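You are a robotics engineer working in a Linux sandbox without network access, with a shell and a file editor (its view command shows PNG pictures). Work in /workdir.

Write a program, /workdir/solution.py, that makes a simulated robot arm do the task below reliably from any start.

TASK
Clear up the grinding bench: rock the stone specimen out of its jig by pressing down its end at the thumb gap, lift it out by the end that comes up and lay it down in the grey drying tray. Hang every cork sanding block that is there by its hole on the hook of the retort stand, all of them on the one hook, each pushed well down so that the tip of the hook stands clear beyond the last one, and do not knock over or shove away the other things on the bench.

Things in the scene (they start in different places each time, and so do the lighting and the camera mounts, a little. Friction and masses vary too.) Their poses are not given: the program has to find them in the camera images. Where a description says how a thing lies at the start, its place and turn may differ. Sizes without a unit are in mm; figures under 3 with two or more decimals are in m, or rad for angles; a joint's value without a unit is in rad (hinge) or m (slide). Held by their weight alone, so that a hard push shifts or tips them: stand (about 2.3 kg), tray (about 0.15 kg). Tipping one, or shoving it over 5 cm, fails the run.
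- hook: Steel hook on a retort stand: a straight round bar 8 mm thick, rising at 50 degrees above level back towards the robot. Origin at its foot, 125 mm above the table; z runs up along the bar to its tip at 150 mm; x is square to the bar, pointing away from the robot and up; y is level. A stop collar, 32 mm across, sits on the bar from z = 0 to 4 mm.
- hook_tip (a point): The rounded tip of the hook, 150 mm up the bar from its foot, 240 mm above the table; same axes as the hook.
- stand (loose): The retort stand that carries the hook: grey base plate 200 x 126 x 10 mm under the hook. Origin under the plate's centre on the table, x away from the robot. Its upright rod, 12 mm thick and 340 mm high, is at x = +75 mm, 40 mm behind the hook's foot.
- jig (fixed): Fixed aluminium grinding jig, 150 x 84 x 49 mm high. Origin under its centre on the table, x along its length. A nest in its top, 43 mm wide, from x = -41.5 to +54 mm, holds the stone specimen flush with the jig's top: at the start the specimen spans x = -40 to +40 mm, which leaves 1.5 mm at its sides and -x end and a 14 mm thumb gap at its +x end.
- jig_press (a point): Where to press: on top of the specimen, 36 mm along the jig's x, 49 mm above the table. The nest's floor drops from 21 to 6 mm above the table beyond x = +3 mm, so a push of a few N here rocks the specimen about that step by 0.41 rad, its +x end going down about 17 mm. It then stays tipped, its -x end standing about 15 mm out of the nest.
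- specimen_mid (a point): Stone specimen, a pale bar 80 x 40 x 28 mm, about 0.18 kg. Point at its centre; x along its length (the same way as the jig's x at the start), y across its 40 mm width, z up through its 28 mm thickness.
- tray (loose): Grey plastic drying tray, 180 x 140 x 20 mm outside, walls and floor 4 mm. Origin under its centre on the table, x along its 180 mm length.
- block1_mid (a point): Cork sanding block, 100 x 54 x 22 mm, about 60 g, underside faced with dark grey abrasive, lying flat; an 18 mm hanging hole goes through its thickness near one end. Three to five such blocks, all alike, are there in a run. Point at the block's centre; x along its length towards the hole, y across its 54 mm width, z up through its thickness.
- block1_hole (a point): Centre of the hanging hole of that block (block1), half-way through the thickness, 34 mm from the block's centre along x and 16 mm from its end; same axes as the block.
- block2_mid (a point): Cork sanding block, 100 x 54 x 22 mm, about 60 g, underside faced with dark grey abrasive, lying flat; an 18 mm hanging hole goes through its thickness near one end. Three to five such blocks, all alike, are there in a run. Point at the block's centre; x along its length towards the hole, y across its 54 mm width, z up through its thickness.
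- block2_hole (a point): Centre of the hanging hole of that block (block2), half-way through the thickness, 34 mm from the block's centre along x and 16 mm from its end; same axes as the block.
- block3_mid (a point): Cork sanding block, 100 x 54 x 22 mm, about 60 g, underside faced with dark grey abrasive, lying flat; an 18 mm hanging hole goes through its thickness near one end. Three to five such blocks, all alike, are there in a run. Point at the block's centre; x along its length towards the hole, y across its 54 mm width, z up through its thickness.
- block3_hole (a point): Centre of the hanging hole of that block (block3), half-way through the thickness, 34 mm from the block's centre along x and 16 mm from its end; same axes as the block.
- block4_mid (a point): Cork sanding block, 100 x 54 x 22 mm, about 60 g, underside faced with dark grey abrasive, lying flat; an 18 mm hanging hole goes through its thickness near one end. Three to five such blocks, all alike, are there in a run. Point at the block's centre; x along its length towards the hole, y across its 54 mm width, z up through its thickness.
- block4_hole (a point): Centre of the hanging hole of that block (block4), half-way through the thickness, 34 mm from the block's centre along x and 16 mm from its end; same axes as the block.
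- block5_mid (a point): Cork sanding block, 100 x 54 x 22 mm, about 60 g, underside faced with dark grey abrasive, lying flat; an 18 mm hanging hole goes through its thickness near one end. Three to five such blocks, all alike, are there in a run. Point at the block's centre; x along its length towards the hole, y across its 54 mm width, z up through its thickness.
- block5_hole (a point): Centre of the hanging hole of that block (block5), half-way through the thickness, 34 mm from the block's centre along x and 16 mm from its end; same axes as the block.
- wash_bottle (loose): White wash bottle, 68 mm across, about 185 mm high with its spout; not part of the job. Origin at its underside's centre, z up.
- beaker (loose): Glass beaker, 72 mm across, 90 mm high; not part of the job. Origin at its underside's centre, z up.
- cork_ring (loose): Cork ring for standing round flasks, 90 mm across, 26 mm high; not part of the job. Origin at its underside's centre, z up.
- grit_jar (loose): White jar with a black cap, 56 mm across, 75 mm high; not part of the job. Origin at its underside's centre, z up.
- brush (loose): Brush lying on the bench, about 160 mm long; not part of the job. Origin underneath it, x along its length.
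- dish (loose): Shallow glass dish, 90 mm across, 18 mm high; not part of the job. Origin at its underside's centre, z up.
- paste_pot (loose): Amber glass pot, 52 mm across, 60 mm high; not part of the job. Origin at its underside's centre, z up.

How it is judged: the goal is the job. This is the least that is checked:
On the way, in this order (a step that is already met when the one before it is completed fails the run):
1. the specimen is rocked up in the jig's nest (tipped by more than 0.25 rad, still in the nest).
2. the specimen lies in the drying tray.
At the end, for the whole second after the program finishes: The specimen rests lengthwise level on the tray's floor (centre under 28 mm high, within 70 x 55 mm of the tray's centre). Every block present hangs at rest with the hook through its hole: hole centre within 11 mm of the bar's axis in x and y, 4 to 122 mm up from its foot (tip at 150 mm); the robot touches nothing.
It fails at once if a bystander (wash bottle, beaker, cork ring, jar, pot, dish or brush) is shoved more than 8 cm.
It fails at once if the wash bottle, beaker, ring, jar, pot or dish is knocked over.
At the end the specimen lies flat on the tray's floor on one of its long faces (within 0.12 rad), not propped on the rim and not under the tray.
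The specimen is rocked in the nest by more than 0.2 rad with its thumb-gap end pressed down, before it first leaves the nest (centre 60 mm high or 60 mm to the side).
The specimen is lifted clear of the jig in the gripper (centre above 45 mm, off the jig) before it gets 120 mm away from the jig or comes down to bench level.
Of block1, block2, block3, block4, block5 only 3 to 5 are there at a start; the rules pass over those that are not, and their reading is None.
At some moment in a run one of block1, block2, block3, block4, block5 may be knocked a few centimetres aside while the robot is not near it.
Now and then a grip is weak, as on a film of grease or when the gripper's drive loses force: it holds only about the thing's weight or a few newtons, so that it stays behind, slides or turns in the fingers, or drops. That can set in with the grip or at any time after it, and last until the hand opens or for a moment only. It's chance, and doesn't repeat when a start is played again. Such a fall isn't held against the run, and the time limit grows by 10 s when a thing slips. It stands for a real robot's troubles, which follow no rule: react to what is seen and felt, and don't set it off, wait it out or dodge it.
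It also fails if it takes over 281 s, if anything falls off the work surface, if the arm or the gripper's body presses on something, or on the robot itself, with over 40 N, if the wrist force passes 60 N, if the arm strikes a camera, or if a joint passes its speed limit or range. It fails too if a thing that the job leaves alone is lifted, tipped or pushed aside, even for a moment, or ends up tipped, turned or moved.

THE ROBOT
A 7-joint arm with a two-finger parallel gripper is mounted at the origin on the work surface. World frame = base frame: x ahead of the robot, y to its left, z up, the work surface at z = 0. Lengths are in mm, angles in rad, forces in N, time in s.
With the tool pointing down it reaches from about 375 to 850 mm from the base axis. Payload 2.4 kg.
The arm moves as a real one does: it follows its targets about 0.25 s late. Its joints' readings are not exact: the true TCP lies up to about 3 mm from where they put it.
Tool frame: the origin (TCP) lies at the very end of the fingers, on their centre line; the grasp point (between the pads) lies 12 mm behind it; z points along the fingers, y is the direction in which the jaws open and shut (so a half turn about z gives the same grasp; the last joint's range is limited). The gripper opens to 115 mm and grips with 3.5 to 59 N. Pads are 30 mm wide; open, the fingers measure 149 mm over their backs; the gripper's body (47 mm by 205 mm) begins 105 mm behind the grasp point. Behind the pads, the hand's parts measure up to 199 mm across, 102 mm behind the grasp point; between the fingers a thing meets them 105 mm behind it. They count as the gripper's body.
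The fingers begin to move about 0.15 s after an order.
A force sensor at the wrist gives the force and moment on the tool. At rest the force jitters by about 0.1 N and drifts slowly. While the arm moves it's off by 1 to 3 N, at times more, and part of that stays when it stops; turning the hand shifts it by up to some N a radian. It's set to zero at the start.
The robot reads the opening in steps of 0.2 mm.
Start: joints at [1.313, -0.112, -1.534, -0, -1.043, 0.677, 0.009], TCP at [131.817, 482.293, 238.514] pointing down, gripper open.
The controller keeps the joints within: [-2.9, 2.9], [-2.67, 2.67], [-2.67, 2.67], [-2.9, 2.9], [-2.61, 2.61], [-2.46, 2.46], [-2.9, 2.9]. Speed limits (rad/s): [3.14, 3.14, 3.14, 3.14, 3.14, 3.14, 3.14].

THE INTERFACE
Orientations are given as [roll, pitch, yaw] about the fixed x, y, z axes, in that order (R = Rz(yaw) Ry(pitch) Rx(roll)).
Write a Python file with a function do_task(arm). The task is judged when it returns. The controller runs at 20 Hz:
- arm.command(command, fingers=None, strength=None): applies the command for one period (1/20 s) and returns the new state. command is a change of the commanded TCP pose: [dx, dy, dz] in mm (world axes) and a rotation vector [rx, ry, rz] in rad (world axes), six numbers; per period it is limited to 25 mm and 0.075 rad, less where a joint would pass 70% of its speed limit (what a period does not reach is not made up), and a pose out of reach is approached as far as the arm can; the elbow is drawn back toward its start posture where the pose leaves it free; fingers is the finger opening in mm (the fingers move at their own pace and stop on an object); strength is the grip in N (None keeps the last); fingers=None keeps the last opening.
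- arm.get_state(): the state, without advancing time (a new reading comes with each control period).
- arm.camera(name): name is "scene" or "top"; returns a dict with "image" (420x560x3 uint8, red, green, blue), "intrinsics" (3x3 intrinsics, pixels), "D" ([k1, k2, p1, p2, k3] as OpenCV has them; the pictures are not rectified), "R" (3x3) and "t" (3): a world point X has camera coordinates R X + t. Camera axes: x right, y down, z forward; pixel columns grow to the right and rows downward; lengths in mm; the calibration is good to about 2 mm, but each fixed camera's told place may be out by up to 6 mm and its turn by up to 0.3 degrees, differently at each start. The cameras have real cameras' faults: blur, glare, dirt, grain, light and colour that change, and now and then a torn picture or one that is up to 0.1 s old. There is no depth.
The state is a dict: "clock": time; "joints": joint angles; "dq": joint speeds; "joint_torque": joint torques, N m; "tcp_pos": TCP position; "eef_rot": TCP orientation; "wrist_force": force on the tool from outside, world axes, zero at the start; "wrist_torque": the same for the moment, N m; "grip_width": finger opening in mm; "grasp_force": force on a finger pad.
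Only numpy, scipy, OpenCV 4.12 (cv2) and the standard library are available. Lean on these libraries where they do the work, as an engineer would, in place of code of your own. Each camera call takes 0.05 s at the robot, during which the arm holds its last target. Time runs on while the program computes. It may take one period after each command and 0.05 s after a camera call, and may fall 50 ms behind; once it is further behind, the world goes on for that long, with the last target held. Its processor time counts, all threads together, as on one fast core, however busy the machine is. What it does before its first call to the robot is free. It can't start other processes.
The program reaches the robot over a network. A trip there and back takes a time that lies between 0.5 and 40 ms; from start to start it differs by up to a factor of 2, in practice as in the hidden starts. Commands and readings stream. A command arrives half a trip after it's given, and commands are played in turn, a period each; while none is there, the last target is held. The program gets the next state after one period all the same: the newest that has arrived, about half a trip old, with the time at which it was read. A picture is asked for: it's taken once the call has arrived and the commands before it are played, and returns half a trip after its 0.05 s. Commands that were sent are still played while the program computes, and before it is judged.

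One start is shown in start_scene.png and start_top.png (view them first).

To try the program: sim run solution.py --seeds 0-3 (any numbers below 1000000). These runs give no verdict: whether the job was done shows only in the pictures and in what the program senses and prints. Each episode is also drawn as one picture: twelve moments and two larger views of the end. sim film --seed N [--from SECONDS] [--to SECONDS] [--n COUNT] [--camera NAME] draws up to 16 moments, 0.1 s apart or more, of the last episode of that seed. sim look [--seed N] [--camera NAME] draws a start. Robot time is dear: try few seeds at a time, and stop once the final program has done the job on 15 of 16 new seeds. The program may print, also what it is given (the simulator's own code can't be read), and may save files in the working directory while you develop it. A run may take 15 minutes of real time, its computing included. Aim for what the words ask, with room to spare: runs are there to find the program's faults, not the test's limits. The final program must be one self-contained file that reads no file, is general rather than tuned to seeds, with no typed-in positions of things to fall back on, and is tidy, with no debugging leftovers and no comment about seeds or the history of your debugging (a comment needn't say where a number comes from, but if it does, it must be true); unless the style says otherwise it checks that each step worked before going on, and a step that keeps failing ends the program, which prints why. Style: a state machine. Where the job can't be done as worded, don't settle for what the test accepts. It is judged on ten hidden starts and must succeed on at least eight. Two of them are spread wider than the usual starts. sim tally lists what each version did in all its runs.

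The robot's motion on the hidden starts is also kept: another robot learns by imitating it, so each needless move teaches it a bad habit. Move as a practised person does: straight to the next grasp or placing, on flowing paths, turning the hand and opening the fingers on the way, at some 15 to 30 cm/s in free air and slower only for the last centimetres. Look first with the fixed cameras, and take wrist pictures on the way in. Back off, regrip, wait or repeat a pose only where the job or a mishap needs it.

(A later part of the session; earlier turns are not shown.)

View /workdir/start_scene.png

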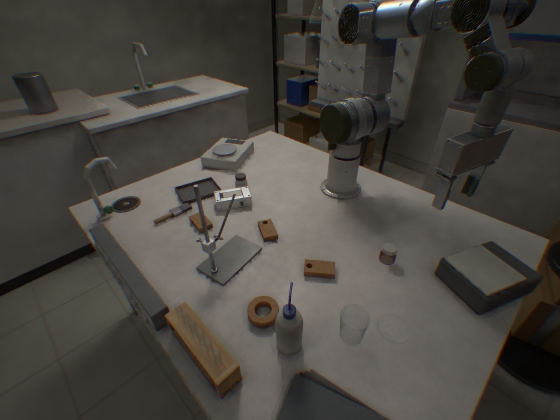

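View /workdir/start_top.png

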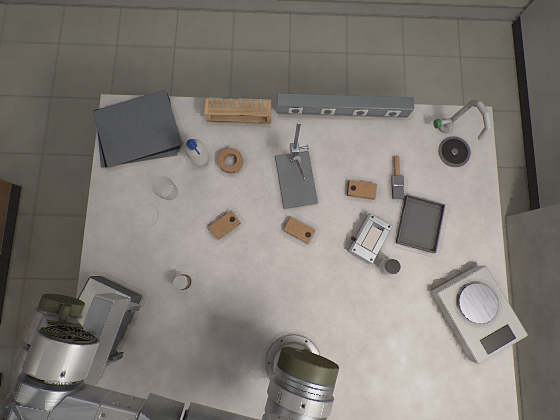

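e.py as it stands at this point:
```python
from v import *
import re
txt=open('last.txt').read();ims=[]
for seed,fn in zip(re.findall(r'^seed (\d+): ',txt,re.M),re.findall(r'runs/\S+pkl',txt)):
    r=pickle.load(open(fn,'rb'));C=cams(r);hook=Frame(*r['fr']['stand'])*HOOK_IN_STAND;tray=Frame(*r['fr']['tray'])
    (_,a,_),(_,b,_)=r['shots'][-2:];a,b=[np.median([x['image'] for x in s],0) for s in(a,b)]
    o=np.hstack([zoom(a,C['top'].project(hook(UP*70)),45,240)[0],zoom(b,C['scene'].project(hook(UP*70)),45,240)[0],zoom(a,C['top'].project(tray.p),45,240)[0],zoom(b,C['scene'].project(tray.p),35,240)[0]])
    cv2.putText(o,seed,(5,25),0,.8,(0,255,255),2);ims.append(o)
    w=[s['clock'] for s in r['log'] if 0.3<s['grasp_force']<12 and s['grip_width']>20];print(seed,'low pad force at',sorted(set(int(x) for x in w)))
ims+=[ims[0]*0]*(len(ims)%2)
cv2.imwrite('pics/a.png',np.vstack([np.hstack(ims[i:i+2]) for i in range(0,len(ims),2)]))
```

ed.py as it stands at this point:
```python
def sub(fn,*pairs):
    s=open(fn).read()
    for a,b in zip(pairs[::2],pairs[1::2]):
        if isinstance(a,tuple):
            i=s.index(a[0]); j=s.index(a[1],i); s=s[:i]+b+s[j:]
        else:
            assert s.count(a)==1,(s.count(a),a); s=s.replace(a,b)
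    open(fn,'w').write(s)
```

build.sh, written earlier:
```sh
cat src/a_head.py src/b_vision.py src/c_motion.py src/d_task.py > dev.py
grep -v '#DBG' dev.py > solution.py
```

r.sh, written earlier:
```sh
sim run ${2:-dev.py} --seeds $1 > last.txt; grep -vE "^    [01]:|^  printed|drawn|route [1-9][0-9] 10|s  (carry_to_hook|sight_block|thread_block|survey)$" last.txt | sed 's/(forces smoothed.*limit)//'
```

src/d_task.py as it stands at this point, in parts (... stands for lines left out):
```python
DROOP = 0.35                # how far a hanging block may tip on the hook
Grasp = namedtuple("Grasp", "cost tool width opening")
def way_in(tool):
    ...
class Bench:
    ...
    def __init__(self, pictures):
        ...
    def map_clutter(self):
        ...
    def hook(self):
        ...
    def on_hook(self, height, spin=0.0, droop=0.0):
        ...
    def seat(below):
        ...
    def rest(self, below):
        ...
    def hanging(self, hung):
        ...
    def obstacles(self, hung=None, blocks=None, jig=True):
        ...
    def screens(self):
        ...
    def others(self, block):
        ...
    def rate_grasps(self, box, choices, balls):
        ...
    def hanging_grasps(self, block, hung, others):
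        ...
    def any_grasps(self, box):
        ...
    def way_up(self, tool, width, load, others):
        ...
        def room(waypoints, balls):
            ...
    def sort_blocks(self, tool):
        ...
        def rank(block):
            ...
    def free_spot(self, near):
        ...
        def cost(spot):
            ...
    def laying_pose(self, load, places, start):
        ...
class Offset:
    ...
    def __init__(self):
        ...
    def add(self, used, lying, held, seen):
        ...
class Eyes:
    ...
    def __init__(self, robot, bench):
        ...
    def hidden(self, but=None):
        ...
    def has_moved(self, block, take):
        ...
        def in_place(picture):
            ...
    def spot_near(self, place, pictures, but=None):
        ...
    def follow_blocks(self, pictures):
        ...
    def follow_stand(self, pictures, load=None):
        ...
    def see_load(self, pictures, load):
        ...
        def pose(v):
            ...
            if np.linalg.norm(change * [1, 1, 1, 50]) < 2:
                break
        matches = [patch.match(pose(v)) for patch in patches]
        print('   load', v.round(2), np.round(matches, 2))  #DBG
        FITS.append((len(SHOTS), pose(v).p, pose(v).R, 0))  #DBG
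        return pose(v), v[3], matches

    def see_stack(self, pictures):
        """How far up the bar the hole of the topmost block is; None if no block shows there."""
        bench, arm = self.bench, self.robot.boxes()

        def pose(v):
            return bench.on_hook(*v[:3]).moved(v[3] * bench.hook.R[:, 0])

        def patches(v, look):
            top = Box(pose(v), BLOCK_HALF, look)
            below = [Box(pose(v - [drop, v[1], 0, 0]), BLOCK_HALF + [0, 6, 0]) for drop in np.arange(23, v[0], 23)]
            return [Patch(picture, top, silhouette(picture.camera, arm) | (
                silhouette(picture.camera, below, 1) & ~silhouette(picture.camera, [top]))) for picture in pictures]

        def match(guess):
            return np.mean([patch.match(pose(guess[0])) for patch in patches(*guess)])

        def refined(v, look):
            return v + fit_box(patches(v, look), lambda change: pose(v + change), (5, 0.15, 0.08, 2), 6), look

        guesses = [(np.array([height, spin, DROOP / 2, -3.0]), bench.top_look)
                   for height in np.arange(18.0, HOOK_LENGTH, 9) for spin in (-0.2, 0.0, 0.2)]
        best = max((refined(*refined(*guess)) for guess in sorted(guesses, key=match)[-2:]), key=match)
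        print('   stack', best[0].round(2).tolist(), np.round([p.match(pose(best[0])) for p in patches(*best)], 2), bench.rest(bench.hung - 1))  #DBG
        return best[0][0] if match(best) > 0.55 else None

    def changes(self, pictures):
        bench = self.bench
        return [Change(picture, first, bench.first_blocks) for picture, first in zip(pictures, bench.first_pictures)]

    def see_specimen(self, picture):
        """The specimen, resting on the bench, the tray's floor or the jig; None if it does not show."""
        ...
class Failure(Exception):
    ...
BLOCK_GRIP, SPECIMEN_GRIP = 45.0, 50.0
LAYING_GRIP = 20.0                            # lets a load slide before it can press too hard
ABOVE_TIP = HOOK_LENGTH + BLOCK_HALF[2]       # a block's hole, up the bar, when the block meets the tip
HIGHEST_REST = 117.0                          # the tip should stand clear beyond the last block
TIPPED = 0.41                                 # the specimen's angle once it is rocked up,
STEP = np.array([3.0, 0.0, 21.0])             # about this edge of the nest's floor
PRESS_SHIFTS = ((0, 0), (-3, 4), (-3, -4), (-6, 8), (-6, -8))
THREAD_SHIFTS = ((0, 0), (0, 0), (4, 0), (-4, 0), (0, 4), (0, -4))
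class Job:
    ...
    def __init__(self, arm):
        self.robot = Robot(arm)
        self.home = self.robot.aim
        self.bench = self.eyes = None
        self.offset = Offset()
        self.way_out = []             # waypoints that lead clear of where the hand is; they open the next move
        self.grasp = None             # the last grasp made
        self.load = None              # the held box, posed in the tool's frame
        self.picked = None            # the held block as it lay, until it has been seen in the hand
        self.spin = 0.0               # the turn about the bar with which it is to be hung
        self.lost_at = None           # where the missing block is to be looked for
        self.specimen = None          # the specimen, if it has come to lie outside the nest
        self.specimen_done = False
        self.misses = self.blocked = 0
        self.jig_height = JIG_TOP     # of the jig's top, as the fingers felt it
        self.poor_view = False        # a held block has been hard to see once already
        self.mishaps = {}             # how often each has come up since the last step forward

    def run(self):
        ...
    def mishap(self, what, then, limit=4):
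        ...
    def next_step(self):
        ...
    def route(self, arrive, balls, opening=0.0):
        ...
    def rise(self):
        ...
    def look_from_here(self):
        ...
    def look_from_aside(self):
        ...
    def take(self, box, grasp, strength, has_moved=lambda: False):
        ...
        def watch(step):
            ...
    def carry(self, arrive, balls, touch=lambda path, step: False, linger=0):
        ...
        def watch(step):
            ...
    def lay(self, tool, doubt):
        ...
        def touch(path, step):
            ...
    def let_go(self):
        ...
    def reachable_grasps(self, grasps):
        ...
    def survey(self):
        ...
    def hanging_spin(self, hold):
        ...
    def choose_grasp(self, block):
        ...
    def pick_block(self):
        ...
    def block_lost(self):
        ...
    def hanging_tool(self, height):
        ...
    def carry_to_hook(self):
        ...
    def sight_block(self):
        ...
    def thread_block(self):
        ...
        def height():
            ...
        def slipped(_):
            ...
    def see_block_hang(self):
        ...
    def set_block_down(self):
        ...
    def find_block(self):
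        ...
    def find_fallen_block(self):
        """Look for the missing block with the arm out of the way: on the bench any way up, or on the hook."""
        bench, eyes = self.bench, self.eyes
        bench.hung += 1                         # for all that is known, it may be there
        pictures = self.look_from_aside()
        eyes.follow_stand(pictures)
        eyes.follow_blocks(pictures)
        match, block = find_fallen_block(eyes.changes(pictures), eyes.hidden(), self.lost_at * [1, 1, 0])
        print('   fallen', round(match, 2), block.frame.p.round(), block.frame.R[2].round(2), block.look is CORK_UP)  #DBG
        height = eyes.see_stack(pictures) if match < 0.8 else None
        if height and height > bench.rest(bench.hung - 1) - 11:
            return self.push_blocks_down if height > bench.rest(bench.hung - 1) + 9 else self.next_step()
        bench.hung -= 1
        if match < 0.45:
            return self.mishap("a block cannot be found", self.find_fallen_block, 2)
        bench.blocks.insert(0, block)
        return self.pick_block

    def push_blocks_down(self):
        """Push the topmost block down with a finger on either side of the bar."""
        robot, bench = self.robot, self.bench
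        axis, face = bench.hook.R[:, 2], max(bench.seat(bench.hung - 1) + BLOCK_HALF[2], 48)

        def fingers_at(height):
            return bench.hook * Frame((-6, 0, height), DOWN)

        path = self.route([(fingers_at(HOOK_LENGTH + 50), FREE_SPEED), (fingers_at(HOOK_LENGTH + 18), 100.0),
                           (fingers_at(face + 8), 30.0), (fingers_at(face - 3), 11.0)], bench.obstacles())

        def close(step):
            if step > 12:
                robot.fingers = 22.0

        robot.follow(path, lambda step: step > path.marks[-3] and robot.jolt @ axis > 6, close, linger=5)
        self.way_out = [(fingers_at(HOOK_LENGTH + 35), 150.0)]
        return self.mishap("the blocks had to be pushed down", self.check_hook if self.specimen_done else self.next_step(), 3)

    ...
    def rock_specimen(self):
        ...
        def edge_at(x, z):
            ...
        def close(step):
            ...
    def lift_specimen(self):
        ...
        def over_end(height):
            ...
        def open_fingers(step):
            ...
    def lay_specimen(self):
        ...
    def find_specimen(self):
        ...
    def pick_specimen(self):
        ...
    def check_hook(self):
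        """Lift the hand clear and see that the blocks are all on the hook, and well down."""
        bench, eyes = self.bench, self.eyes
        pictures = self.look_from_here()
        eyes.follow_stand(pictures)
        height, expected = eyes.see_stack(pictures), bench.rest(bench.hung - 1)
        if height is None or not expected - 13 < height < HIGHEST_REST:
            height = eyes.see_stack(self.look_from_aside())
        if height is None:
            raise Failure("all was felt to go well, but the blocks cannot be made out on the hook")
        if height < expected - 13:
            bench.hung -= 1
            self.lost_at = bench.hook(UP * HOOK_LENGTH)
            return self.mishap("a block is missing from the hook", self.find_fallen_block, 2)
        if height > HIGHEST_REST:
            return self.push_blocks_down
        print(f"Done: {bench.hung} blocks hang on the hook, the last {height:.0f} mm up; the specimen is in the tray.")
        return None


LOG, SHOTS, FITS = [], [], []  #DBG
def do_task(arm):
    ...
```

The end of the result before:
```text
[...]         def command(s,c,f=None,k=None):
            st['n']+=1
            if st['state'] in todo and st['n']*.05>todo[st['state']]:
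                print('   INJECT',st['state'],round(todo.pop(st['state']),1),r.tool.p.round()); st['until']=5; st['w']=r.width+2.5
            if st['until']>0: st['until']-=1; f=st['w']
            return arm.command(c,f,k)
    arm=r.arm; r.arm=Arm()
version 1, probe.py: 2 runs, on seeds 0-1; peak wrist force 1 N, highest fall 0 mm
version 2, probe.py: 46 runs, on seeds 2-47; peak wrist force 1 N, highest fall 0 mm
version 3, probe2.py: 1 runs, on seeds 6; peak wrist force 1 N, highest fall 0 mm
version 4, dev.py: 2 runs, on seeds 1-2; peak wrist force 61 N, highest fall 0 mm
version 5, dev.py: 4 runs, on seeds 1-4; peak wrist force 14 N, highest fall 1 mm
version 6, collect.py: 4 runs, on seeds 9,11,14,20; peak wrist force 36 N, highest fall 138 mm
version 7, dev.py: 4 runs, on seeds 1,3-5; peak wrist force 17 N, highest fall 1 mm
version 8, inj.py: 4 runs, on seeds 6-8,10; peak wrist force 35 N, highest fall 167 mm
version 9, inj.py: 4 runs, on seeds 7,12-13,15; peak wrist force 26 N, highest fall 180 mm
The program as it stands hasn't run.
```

```bash
cd /workdir && echo '[["thread_block",1,1.5,1.7],["thread_block",3,0.85,1.05]]' > plan.json && sh r.sh 16,17 inj.py | grep -vE " (est|stand) " ; python3 e.py
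```

```text
seed 16: ran (39.98 s, 3.57 s of it while the program computed)
  peaks : {'wrist_N': 8.5, 'joint_speed': 0.43}
       0.0 s  pick_block
       grasp [326. 321.  11.] 1.75 0.0 [-10.   0.  -6.] [ 0.   -0.    1.75] 74 0.0
       load [-4.77 -0.25  5.17  0.08] [0.93 0.92]
       INJECT ('thread_block', 1) 1.6 [529.  20. 197.]
       seat lost 72.3
              a block was not felt to seat
      10.1 s  see_block_hang
       stack [17.34, -0.03, 0.11, -4.21] [0.91 0.89] -3.0
      11.4 s  pick_block
       grasp [419. 364.  11.] 1.88 0.0 [-10.   0.  -6.] [ 0.   -0.    1.88] 74 0.0
       load [-1.   -0.51  2.29  0.01] [0.94 0.91]
       seat touch 0.7
      22.3 s  pick_block
       grasp [575. 163.  11.] 0.69 0.0 [-10.  -0.  -6.] [ 0.   -0.    0.69] 74 0.0
       load [-1.19 -0.37  1.35  0.  ] [0.93 0.9 ]
       INJECT ('thread_block', 3) 0.9 [510.  21. 218.]
       seat lost 88.3
              a block was not felt to seat
      30.4 s  see_block_hang
       stack [39.37, 0.02, 0.12, -2.87] [0.86 0.9 ] 41.0
      31.4 s  find_fallen_block
       fallen 0.34 [632. 106.  11.] [0. 0. 1.] True
       stack [38.63, 0.01, 0.1, -2.19] [0.83 0.66] 63.0
              a block cannot be found
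      35.1 s  find_fallen_block
       fallen 0.35 [632. 106.  11.] [-0. -0.  1.] True
       stack [38.65, 0.01, 0.1, -2.3] [0.84 0.65] 63.0
              a block cannot be found
      36.3 s  find_fallen_block
       fallen 0.35 [632. 105.  11.] [ 0. -0.  1.] True
       stack [38.86, 0.01, 0.11, -2.24] [0.83 0.66] 63.0
    Stopped: a block cannot be found, 3 times.
    runs/r2993_416.pkl
seed 17: ran (76.73 s, 2.08 s of it while the program computed)
  peaks : {'wrist_N': 8.24, 'joint_speed': 0.47}
       0.0 s  pick_block
       grasp [495. -88.  11.] 2.91 0.0 [-10.   0.  -6.] [ 0.   -0.   -0.24] 74 0.0
       blind [0.   0.21]
              the grip gave way
       load [-1.99  3.45  1.34 -0.  ] [0.95 0.92]
       INJECT ('thread_block', 1) 1.5 [460.  48. 199.]
       seat lost 71.7
              a block was not felt to seat
      13.8 s  see_block_hang
       stack [22.31, -0.0, 0.35, -1.45] [0.9  0.95] -3.0
      15.1 s  pick_block
       grasp [414. 255.  11.] -2.51 0.0 [-10.   0.  -6.] [ 0.   -0.    0.63] 74 0.0
       load [ 0.56  0.28  3.27 -0.01] [0.95 0.94]
       seat touch 1.4
      26.6 s  pick_block
       grasp [589. 334.  11.] -0.2 0.0 [-10.   0.  -6.] [ 0.  -0.  -0.2] 74 0.0
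       load [-0.05  0.64  2.09  0.01] [0.95 0.94]
       INJECT ('thread_block', 3) 1.0 [444.  49. 216.]
       seat lost 85.1
              a block was not felt to seat
      36.9 s  see_block_hang
       stack [42.68, -0.09, 0.27, -1.98] [0.86 0.96] 41.0
      37.9 s  find_fallen_block
       fallen 0.96 [296.  27.  11.] [0. 0. 1.] True
      41.4 s  pick_block
       grasp [296.  27.  11.] 0.38 0.0 [-10.  -0.  -6.] [ 0.   -0.    0.38] 74 0.0
       load [-0.73  0.24  3.54  0.02] [0.95 0.93]
       near [(np.float64(0.99), array([-56.,   7.,   0.]), np.float64(1.0)), (np.float64(0.98), array([-56.,   7.,   0.]), np.float64(1.0))]
       seat touch 1.3
      51.7 s  pick_block
       grasp [ 636. -124.   11.] -1.81 0.0 [-10.   0.  -6.] [ 0.   -0.   -1.81] 73 0.0
              the grip gave way
       load [-1.21  0.36  1.93 -0.  ] [0.96 0.93]
       seat touch 2.1
      63.0 s  rock_specimen
       press 0.42 touch [[38.9, -1.5, 36.4], [11.6, -1.4, 48.7]] 0.5
      67.5 s  lift_specimen
       grip 38.8 [0.2 0.3 0.9] [-14.2   0.1  50.9]
      69.9 s  lay_specimen
       lay touch [ 1.4 -0.8  3. ] 39.5
      73.4 s  check_hook
       stack [81.6, 0.01, 0.08, -3.07] [0.91 0.95] 85.0
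    Done: 4 blocks hang on the hook, the last 82 mm up; the specimen is in the tray.
    runs/r3264_760.pkl
2 run
16 low pad force at []
17 low pad force at [6, 36]
```

```bash
cd /workdir && ls -t *.png | head -5; grep -i drawn last.txt; sim film --seed 16 --from 28 --to 36 --n 8 --camera scene
```

```text
start_scene.png
start_top.png
seed 16 drawn, picture: /workdir/pics/film_73_16.png
seed 17 drawn, picture: /workdir/pics/film_73_17.png
picture: /workdir/pics/part_0_16.png
```

View /workdir/pics/part_0_16.png

View /workdir/pics/film_73_16.png

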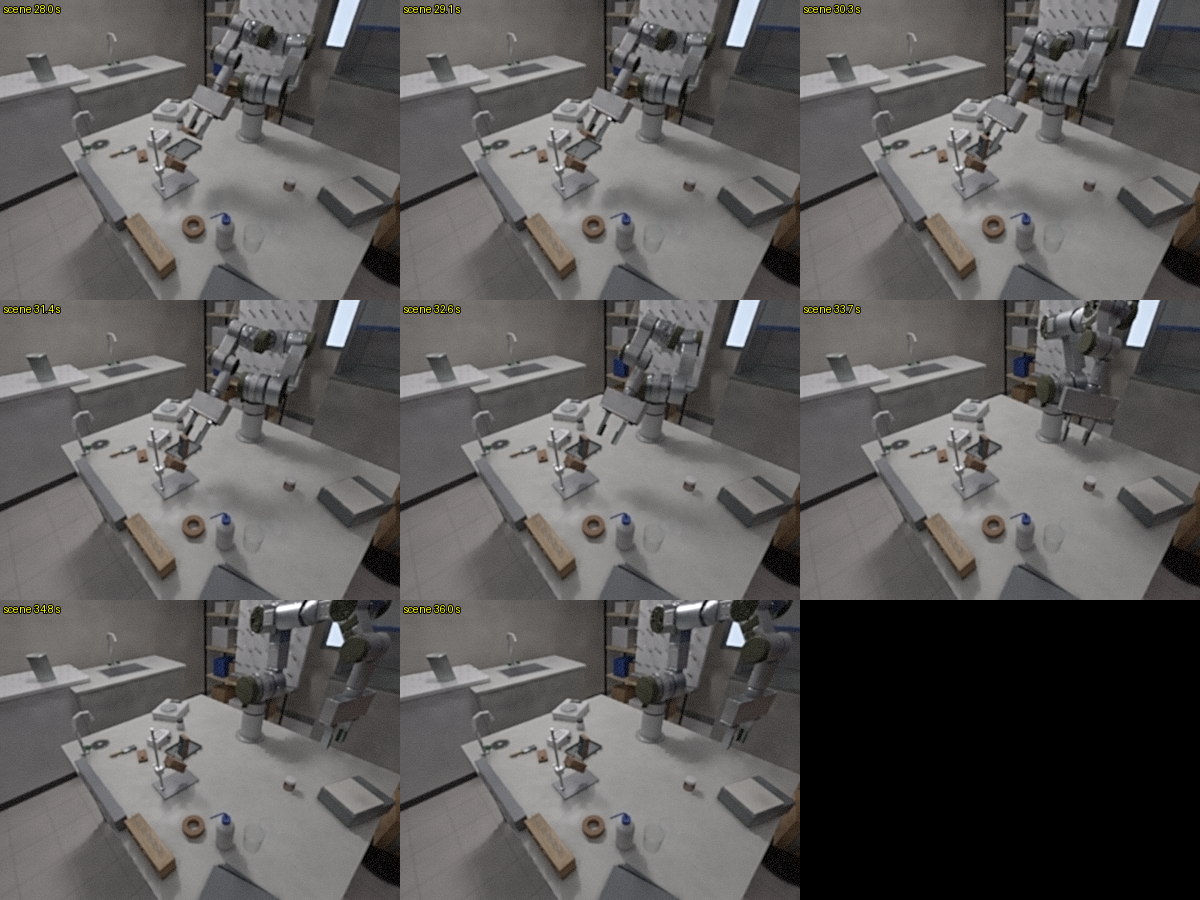

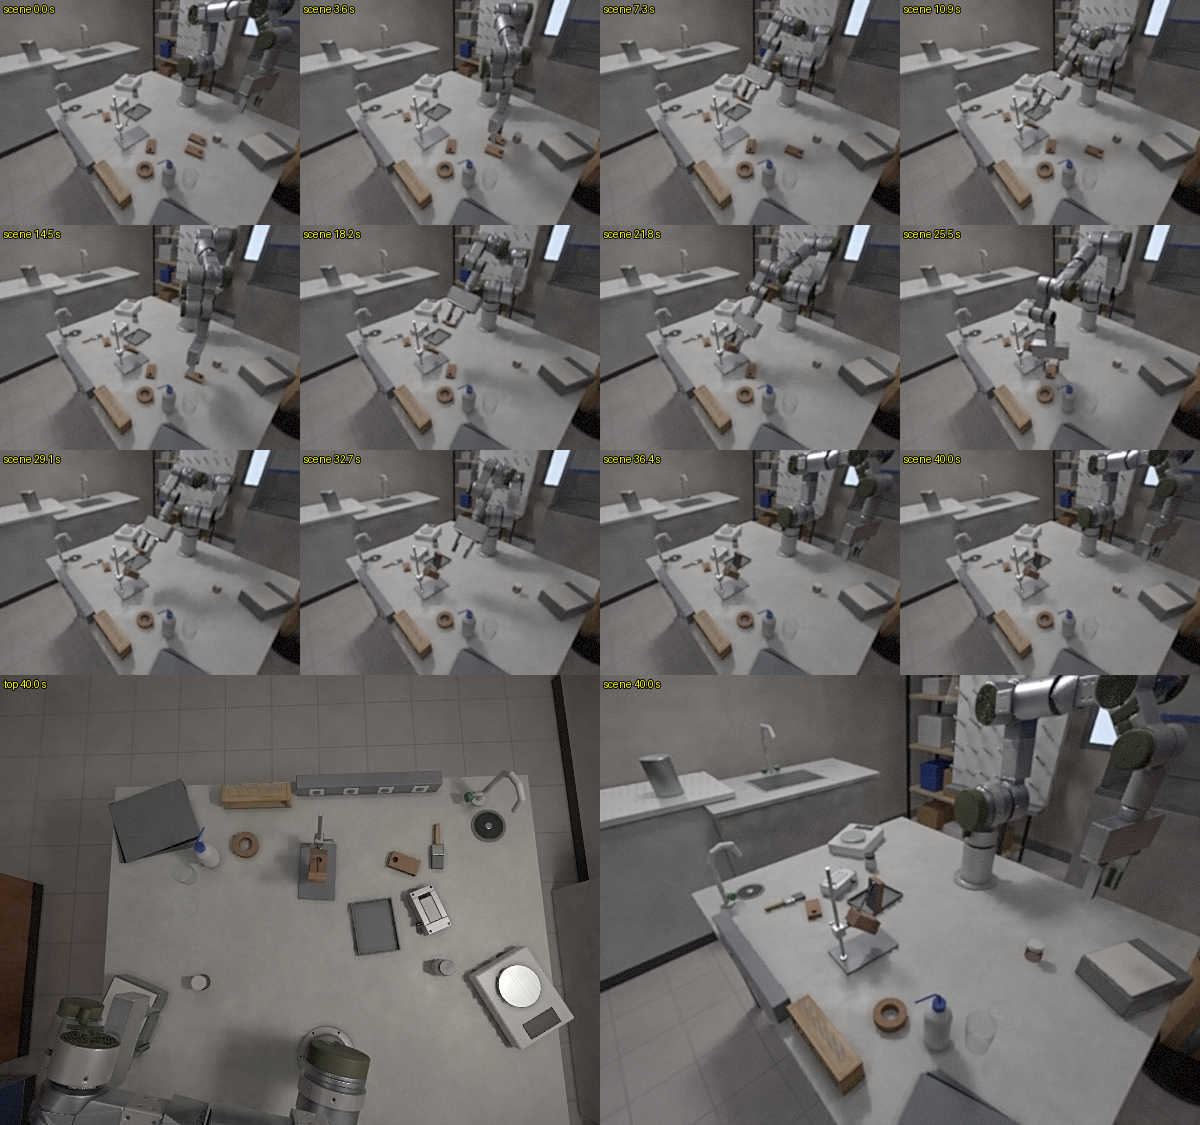

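```bash
cd /workdir && export OMP_NUM_THREADS=1 OPENBLAS_NUM_THREADS=1 && python3 - <<'E'
from ed import sub
sub('src/d_task.py','''        best = max((refined(*refined(*guess)) for guess in sorted(guesses, key=match)[-2:]), key=match)
''','''        guesses = sorted(guesses, key=match)[-2:]
        best = max((refined(*refined(*guess)) for guess in guesses), key=match)
        caught = refined(*refined(np.array([HOOK_LENGTH, 0.0, np.pi / 2 - HOOK_LEAN, -3.0]), bench.top_look))
        print('   caught', caught[0].round(2).tolist(), np.round([p.match(pose(caught[0])) for p in patches(*caught)], 2))  #DBG
''')
E
sh build.sh; cat > t9.py <<'E'
import pickle,sys,glob,os
from dev import *
np.set_printoptions(suppress=True,precision=2,linewidth=200)
for fn in sys.argv[1:]:
    d=pickle.load(open(fn,'rb')); sh=d['shots']
    class A:
        i=0;k=0
        def get_state(s): return sh[0][2]
        def camera(s,n):
            x=[q for q in sh[s.k:s.k+2] if q[0]==n][0][1]; s.i+=1; return x[s.i%len(x)]
    a=A(); j=Job(a)
    import io,contextlib
    with contextlib.redirect_stdout(io.StringIO()): j.survey()
    j.bench.stand=Frame(*d['fr']['stand']); j.bench.hung=d['hung']
    print(fn)
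    for k in range(max(2,len(sh)-10),len(sh)-1):
        if sh[k][0]=='top' and sh[k+1][0]=='scene' and len(sh[k][1])==3:
            a.k=k; j.robot.state=sh[k][2]; print(round(sh[k][2]['clock'],1)); ps=j.robot.pictures(3); j.eyes.see_stack(ps)
    cv2.imwrite('pics/b.png',np.hstack([cv2.resize(cv2.getRectSubPix(sh[-2+i][1][0]['image'][:,:,::-1].copy(),(100,100),tuple(j.robot.cameras[n].project(j.bench.hook(UP*100)))),None,fx=5,fy=5,interpolation=cv2.INTER_CUBIC) for i,n in enumerate(('top','scene'))]))
E
python3 t9.py runs/r3264_760.pkl $(ls -t runs/*.pkl | sed -n 3,6p) runs/r2993_416.pkl
```

View /workdir/pics/b.png

```text
runs/r3264_760.pkl
41.4
   caught [136.91, 0.48, 0.9, 4.51] [0.69 0.  ]
   stack [43.88, -0.09, 0.25, -2.51] [0.86 0.96] 85.0
74.8
   caught [119.1, 0.01, 0.62, -18.09] [0.88 0.55]
   stack [81.6, 0.01, 0.08, -3.07] [0.91 0.95] 85.0
runs/r2852_548.pkl
103.5
   caught [118.29, 0.03, 0.55, -21.08] [0.85 0.65]
   stack [104.94, 0.01, 0.12, -3.87] [0.94 0.93] 107.0
115.9
   caught [118.24, 0.03, 0.54, -20.5] [0.86 0.66]
   stack [104.65, 0.01, 0.11, -3.9] [0.94 0.93] 107.0
116.5
   caught [118.21, 0.03, 0.54, -20.48] [0.86 0.66]
   stack [104.67, 0.01, 0.12, -3.92] [0.94 0.93] 107.0
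runs/r2959_682.pkl
90.6
   caught [120.49, 0.01, 0.58, -23.41] [0.9  0.58]
   stack [104.47, 0.01, 0.1, -2.95] [0.95 0.94] 107.0
103.8
   caught [120.25, 0.01, 0.58, -23.5] [0.9  0.58]
   stack [104.57, 0.01, 0.1, -2.96] [0.95 0.95] 107.0
runs/r3080_709.pkl
70.2
   caught [138.92, 0.04, 0.79, -6.85] [0.74 0.  ]
   stack [61.58, -0.0, 0.16, -3.67] [0.91 0.94] 63.0
79.9
   caught [140.27, 0.04, 0.76, -3.77] [0.76 0.  ]
   stack [61.55, -0.0, 0.16, -3.69] [0.91 0.94] 63.0
95.0
   caught [173.88, 0.16, 0.82, 8.37] [0.73 0.  ]
   stack [61.43, 0.0, 0.16, -3.69] [0.91 0.93] 63.0
95.6
   caught [173.73, 0.15, 0.82, 8.43] [0.73 0.  ]
   stack [61.31, -0.0, 0.15, -3.74] [0.91 0.93] 63.0
runs/r3227_614.pkl
77.2
   caught [120.04, 0.02, 0.64, -16.1] [0.8  0.66]
   stack [83.5, 0.02, 0.11, -2.56] [0.9  0.94] 85.0
91.6
   caught [120.9, 0.02, 0.68, -18.65] [0.81 0.59]
   stack [83.44, 0.02, 0.1, -2.02] [0.89 0.95] 85.0
runs/r2993_416.pkl
31.4
   caught [146.48, 0.13, 0.99, -6.21] [0.83 0.83]
   stack [39.3, 0.02, 0.12, -2.83] [0.86 0.9 ] 41.0
35.1
   caught [146.35, 0.04, 1.03, -11.26] [0.93 0.85]
   stack [38.64, 0.01, 0.1, -2.19] [0.83 0.66] 41.0
36.3
   caught [146.81, 0.11, 1.0, -8.03] [0.87 0.8 ]
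   stack [38.66, 0.01, 0.1, -2.28] [0.84 0.65] 41.0
37.5
   caught [146.39, 0.03, 1.03, -11.1] [0.93 0.84]
   stack [38.86, 0.01, 0.11, -2.24] [0.83 0.66] 41.0
```

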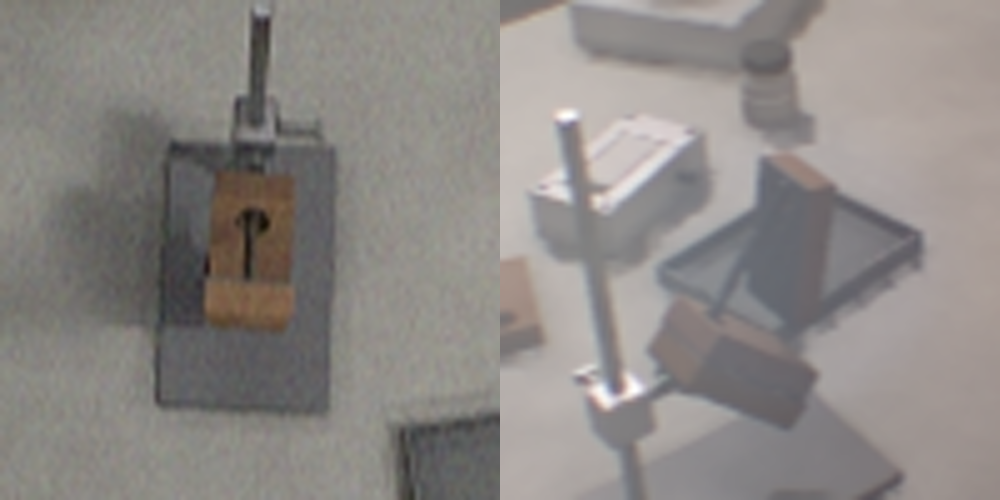

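```bash
cd /workdir && export OMP_NUM_THREADS=1 OPENBLAS_NUM_THREADS=1 && python3 - <<'E'
from ed import sub
sub('src/d_task.py',
'''    def see_stack(self, pictures):
        """How far up the bar the hole of the topmost block is; None if no block shows there."""
        bench, arm = self.bench, self.robot.boxes()
''','''    def fit_on_hook(self, pictures, guesses):
        """Fit the topmost block's height, spin, droop and sag on the bar. Returns them, the block and its matches."""
        bench, arm = self.bench, self.robot.boxes()
''',
('        def patches(v, look):','    def changes(self'),
'''        def patches(v):
            top = Box(pose(v), BLOCK_HALF, bench.top_look)
            below = [Box(pose(v - [drop, v[1], 0, 0]), BLOCK_HALF + [0, 6, 0]) for drop in np.arange(23, v[0], 23)]
            return [Patch(picture, top, silhouette(picture.camera, arm) | (
                silhouette(picture.camera, below, 1) & ~silhouette(picture.camera, [top]))) for picture in pictures]

        def matches(v):
            return [patch.match(pose(v)) for patch in patches(v)]

        def refined(v):
            return v + fit_box(patches(v), lambda change: pose(v + change), (5, 0.15, 0.08, 2), 6)

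        guesses = sorted(np.array(guesses, float), key=lambda v: sum(matches(v)))[-2:]
        best = max((refined(refined(guess)) for guess in guesses), key=lambda v: sum(matches(v)))
        print('   stack', best.round(2).tolist(), np.round(matches(best), 2), bench.rest(bench.hung - 1))  #DBG
        return best, Box(pose(best), BLOCK_HALF, bench.top_look), matches(best)

    def see_stack(self, pictures):
        """How far up the bar the hole of the topmost block is; None if no block shows there."""
        (height, *_), _, matches = self.fit_on_hook(pictures, [
            (height, spin, DROOP / 2, -3) for height in range(18, int(HOOK_LENGTH), 9) for spin in (-0.2, 0, 0.2)])
        return height if np.mean(matches) > 0.55 else None

    def see_caught_block(self, pictures):
        """A block that dangles from the very tip of the hook; None if there is none."""
        (height, _, droop, _), block, matches = self.fit_on_hook(pictures, [(HOOK_LENGTH, 0, np.pi / 2 - HOOK_LEAN, -3)])
        return block if min(matches) > 0.65 and abs(height - HOOK_LENGTH) < 14 and droop > 0.6 else None

''',
'''        height = eyes.see_stack(pictures) if match < 0.8 else None
''','''        self.caught = eyes.see_caught_block(pictures) if match < 0.8 else None
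        height = eyes.see_stack(pictures) if match < 0.8 and not self.caught else None
''',
'''        bench.hung -= 1
        if match < 0.45:
''','''        bench.hung -= 1
        if self.caught:
            return self.mishap("a block is caught on the tip", self.take_block_off_tip)
        if match < 0.45:
''',
'''    def push_blocks_down(self):
''','''    def take_block_off_tip(self):
        bench, block = self.bench, self.caught
        tools = [Frame(block.frame((8, 0, -4)), block.frame.R @ turn(y=lean) @ DOWN) for lean in (0.6, 0.8, 1.0, 1.2)]
        grasp = next(self.reachable_grasps(Grasp(0.0, tool, 54.0, 80.0) for tool in tools), None)
        if grasp is None:
            raise Failure("the block that is caught on the tip is out of reach")
        if self.take(block, grasp, BLOCK_GRIP):
            return self.mishap("a grasp failed", self.find_fallen_block)
        self.way_out = [(self.robot.aim.moved(bench.hook.R[:, 2] * far), speed) for far, speed in ((25, NEAR_SPEED), (80, 150.0))]
        return self.set_block_down

    def push_blocks_down(self):
''',
'''        self.specimen = None          # the''','''        self.caught = None            # a block that dangles from the tip of the hook
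        self.specimen = None          # the''')
E
sh build.sh; sed -n '/def fit_on_hook/,/def changes/p' src/d_task.py | tail -22; cat ed.py;  echo '[["thread_block",1,0.88,0.9],["thread_block",3,0.88,0.9]]' > plan.json && sh r.sh 16 inj.py | grep -vE " (est|stand) "
```

```text
            return [patch.match(pose(v)) for patch in patches(v)]

        def refined(v):
            return v + fit_box(patches(v), lambda change: pose(v + change), (5, 0.15, 0.08, 2), 6)

        guesses = sorted(np.array(guesses, float), key=lambda v: sum(matches(v)))[-2:]
        best = max((refined(refined(guess)) for guess in guesses), key=lambda v: sum(matches(v)))
        print('   stack', best.round(2).tolist(), np.round(matches(best), 2), bench.rest(bench.hung - 1))  #DBG
        return best, Box(pose(best), BLOCK_HALF, bench.top_look), matches(best)

    def see_stack(self, pictures):
        """How far up the bar the hole of the topmost block is; None if no block shows there."""
        (height, *_), _, matches = self.fit_on_hook(pictures, [
            (height, spin, DROOP / 2, -3) for height in range(18, int(HOOK_LENGTH), 9) for spin in (-0.2, 0, 0.2)])
        return height if np.mean(matches) > 0.55 else None

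    def see_caught_block(self, pictures):
        """A block that dangles from the very tip of the hook; None if there is none."""
        (height, _, droop, _), block, matches = self.fit_on_hook(pictures, [(HOOK_LENGTH, 0, np.pi / 2 - HOOK_LEAN, -3)])
        return block if min(matches) > 0.65 and abs(height - HOOK_LENGTH) < 14 and droop > 0.6 else None

    def changes(self, pictures):
def sub(fn,*pairs):
    s=open(fn).read()
    for a,b in zip(pairs[::2],pairs[1::2]):
        if isinstance(a,tuple):
            i=s.index(a[0]); j=s.index(a[1],i); s=s[:i]+b+s[j:]
        else:
            assert s.count(a)==1,(s.count(a),a); s=s.replace(a,b)
    open(fn,'w').write(s)
seed 16: ran (86.8 s, 4.7 s of it while the program computed)
  peaks : {'wrist_N': 9.06, 'joint_speed': 0.59}
       0.0 s  pick_block
       grasp [326. 321.  11.] 1.75 0.0 [-10.   0.  -6.] [ 0.   -0.    1.75] 74 0.0
       load [-2.46 -0.56  2.38  0.02] [0.93 0.92]
       INJECT ('thread_block', 1) 0.9 [507.  22. 218.]
       seat lost 136.0
              a block was not felt to seat
       9.5 s  see_block_hang
       stack [43.08, -0.07, 0.29, -22.33] [0.26 0.47] -3.0
      10.5 s  find_fallen_block
       fallen 0.75 [577.  19.  33.] [ 0.09  0.93 -0.36] True
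       stack [147.19, -0.07, 0.78, -11.98] [0.26 0.  ] 19.0
       stack [142.61, -0.1, 0.22, 10.54] [0.35 0.  ] 19.0
      14.1 s  pick_block
       grasp [577.  19.  33.] 0.18 17.2 [ 0. -6. -6.] [-0.23 -0.13 -1.4 ] 111 None
              a block has moved
      17.8 s  find_block
       near [(0.0, array([-135.,  -90.,  -22.]), np.float64(0.3)), (np.float64(0.79), array([-26., -29., -22.]), np.float64(0.89))]
      18.5 s  find_fallen_block
       route 9 3 0
       fallen 0.74 [578.  21.  29.] [ 0.16  0.89 -0.42] True
       stack [146.61, -0.02, 0.82, -21.57] [0.3 0. ] 19.0
       stack [139.59, -0.4, -0.03, -8.4] [0.37 0.  ] 19.0
      22.1 s  pick_block
       grasp [578.  21.  29.] 0.2 40.0 [ 0. -5. -2.] [-0.21 -0.21 -1.39] 108 None
              a block has moved
      25.9 s  find_block
       near [(0.0, array([124.,  93., -18.]), np.float64(0.02)), (np.float64(0.79), array([-29., -34., -18.]), np.float64(0.91))]
      26.5 s  find_fallen_block
       route 1 -5 0
       fallen 0.73 [580.  25.  20.] [-0.24  0.66  0.71] True
       stack [146.1, -0.07, 0.73, -7.45] [0.26 0.  ] 19.0
       stack [140.32, -0.11, 0.15, 12.22] [0.36 0.  ] 19.0
      30.1 s  pick_block
       grasp [580.  25.  20.] -3.0 89.1 [ 0. 16. -4.] [-0.47 -0.29  1.65] 108 None
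       grasp [419. 364.  11.] 1.88 0.0 [-10.   0.  -6.] [ 0.   -0.    1.88] 74 0.0
       load [ 0.29 -0.07  2.42  0.01] [0.93 0.91]
       near [(np.float64(0.63), array([-35.,  -8.,  -9.]), np.float64(0.9)), (np.float64(0.82), array([-31., -38.,  -9.]), np.float64(1.0))]
       seat touch 0.9
      41.4 s  pick_block
       grasp [580.  25.  20.] -3.0 116.8 [ 0. 16. -4.] [ 0.83 -0.07  1.82] 108 None
       grasp [575. 163.  11.] 0.69 0.0 [-10.  -0.  -6.] [ 0.   -0.    0.69] 74 0.0
       load [-0.9  -0.15  1.47  0.  ] [0.91 0.91]
       near [(np.float64(0.7), array([-42.,  -8.,  -9.]), np.float64(0.69)), (0.0, array([-10., -25.,  -9.]), np.float64(0.75))]
       INJECT ('thread_block', 3) 0.9 [508.  21. 219.]
       seat lost 113.0
              a block was not felt to seat
      49.6 s  see_block_hang
       stack [20.51, 0.0, 0.11, -5.02] [0.73 0.59] 19.0
      50.6 s  find_fallen_block
       near [(0.0, array([ -0., -11.,  -9.]), np.float64(0.34)), (0.0, array([-44., -75.,  -9.]), np.float64(0.09))]
       fallen 0.36 [643. 103.  11.] [ 0. -0.  1.] True
       stack [145.88, 0.01, 1.08, -11.98] [0.71 0.86] 41.0
              a block is caught on the tip
      54.2 s  take_block_off_tip
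      59.4 s  set_block_down
              a block has been laid down for a new grasp
      64.6 s  find_block
       near [(0.0, array([ 56., -55.,  11.]), np.float64(0.81)), (np.float64(0.98), array([-1.,  3., 11.]), np.float64(1.0))]
      65.9 s  pick_block
       grasp [394.  62.  11.] 0.78 0.0 [-10.  -0.  -6.] [ 0.   -0.    0.78] 74 0.0
       load [-1.53  0.1   1.78  0.01] [0.91 0.9 ]
       near [(np.float64(0.74), array([-44.,  -8.,  -9.]), np.float64(0.67)), (0.0, array([-10., -25.,  -9.]), np.float64(0.75))]
       seat touch 0.7
      74.8 s  pick_block
       grasp [580.  25.  20.] -3.0 124.0 [ 0. 16. -4.] [ 0.83 -0.07  1.82] 108 None
       grasp [ 627. -285.   11.] 1.19 0.0 [-10.   0.  -6.] [ 0.   -0.    1.19] 74 0.0
       load [ 0.36 -0.52  2.29  0.01] [0.91 0.91]
       near [(np.float64(0.73), array([-43.,  -8.,  -9.]), np.float64(0.61)), (np.float64(0.83), array([-10., -17.,  -9.]), np.float64(0.78))]
       seat touch 0.9
      85.4 s  pick_block
       grasp [580.  25.  20.] -3.0 126.6 [ -1. -12.  -1.] [-0.47 -0.29  1.65] 108 None
    Stopped: there is no room for the hand at the blocks that are left.
    runs/r2993_416.pkl
1 run
```

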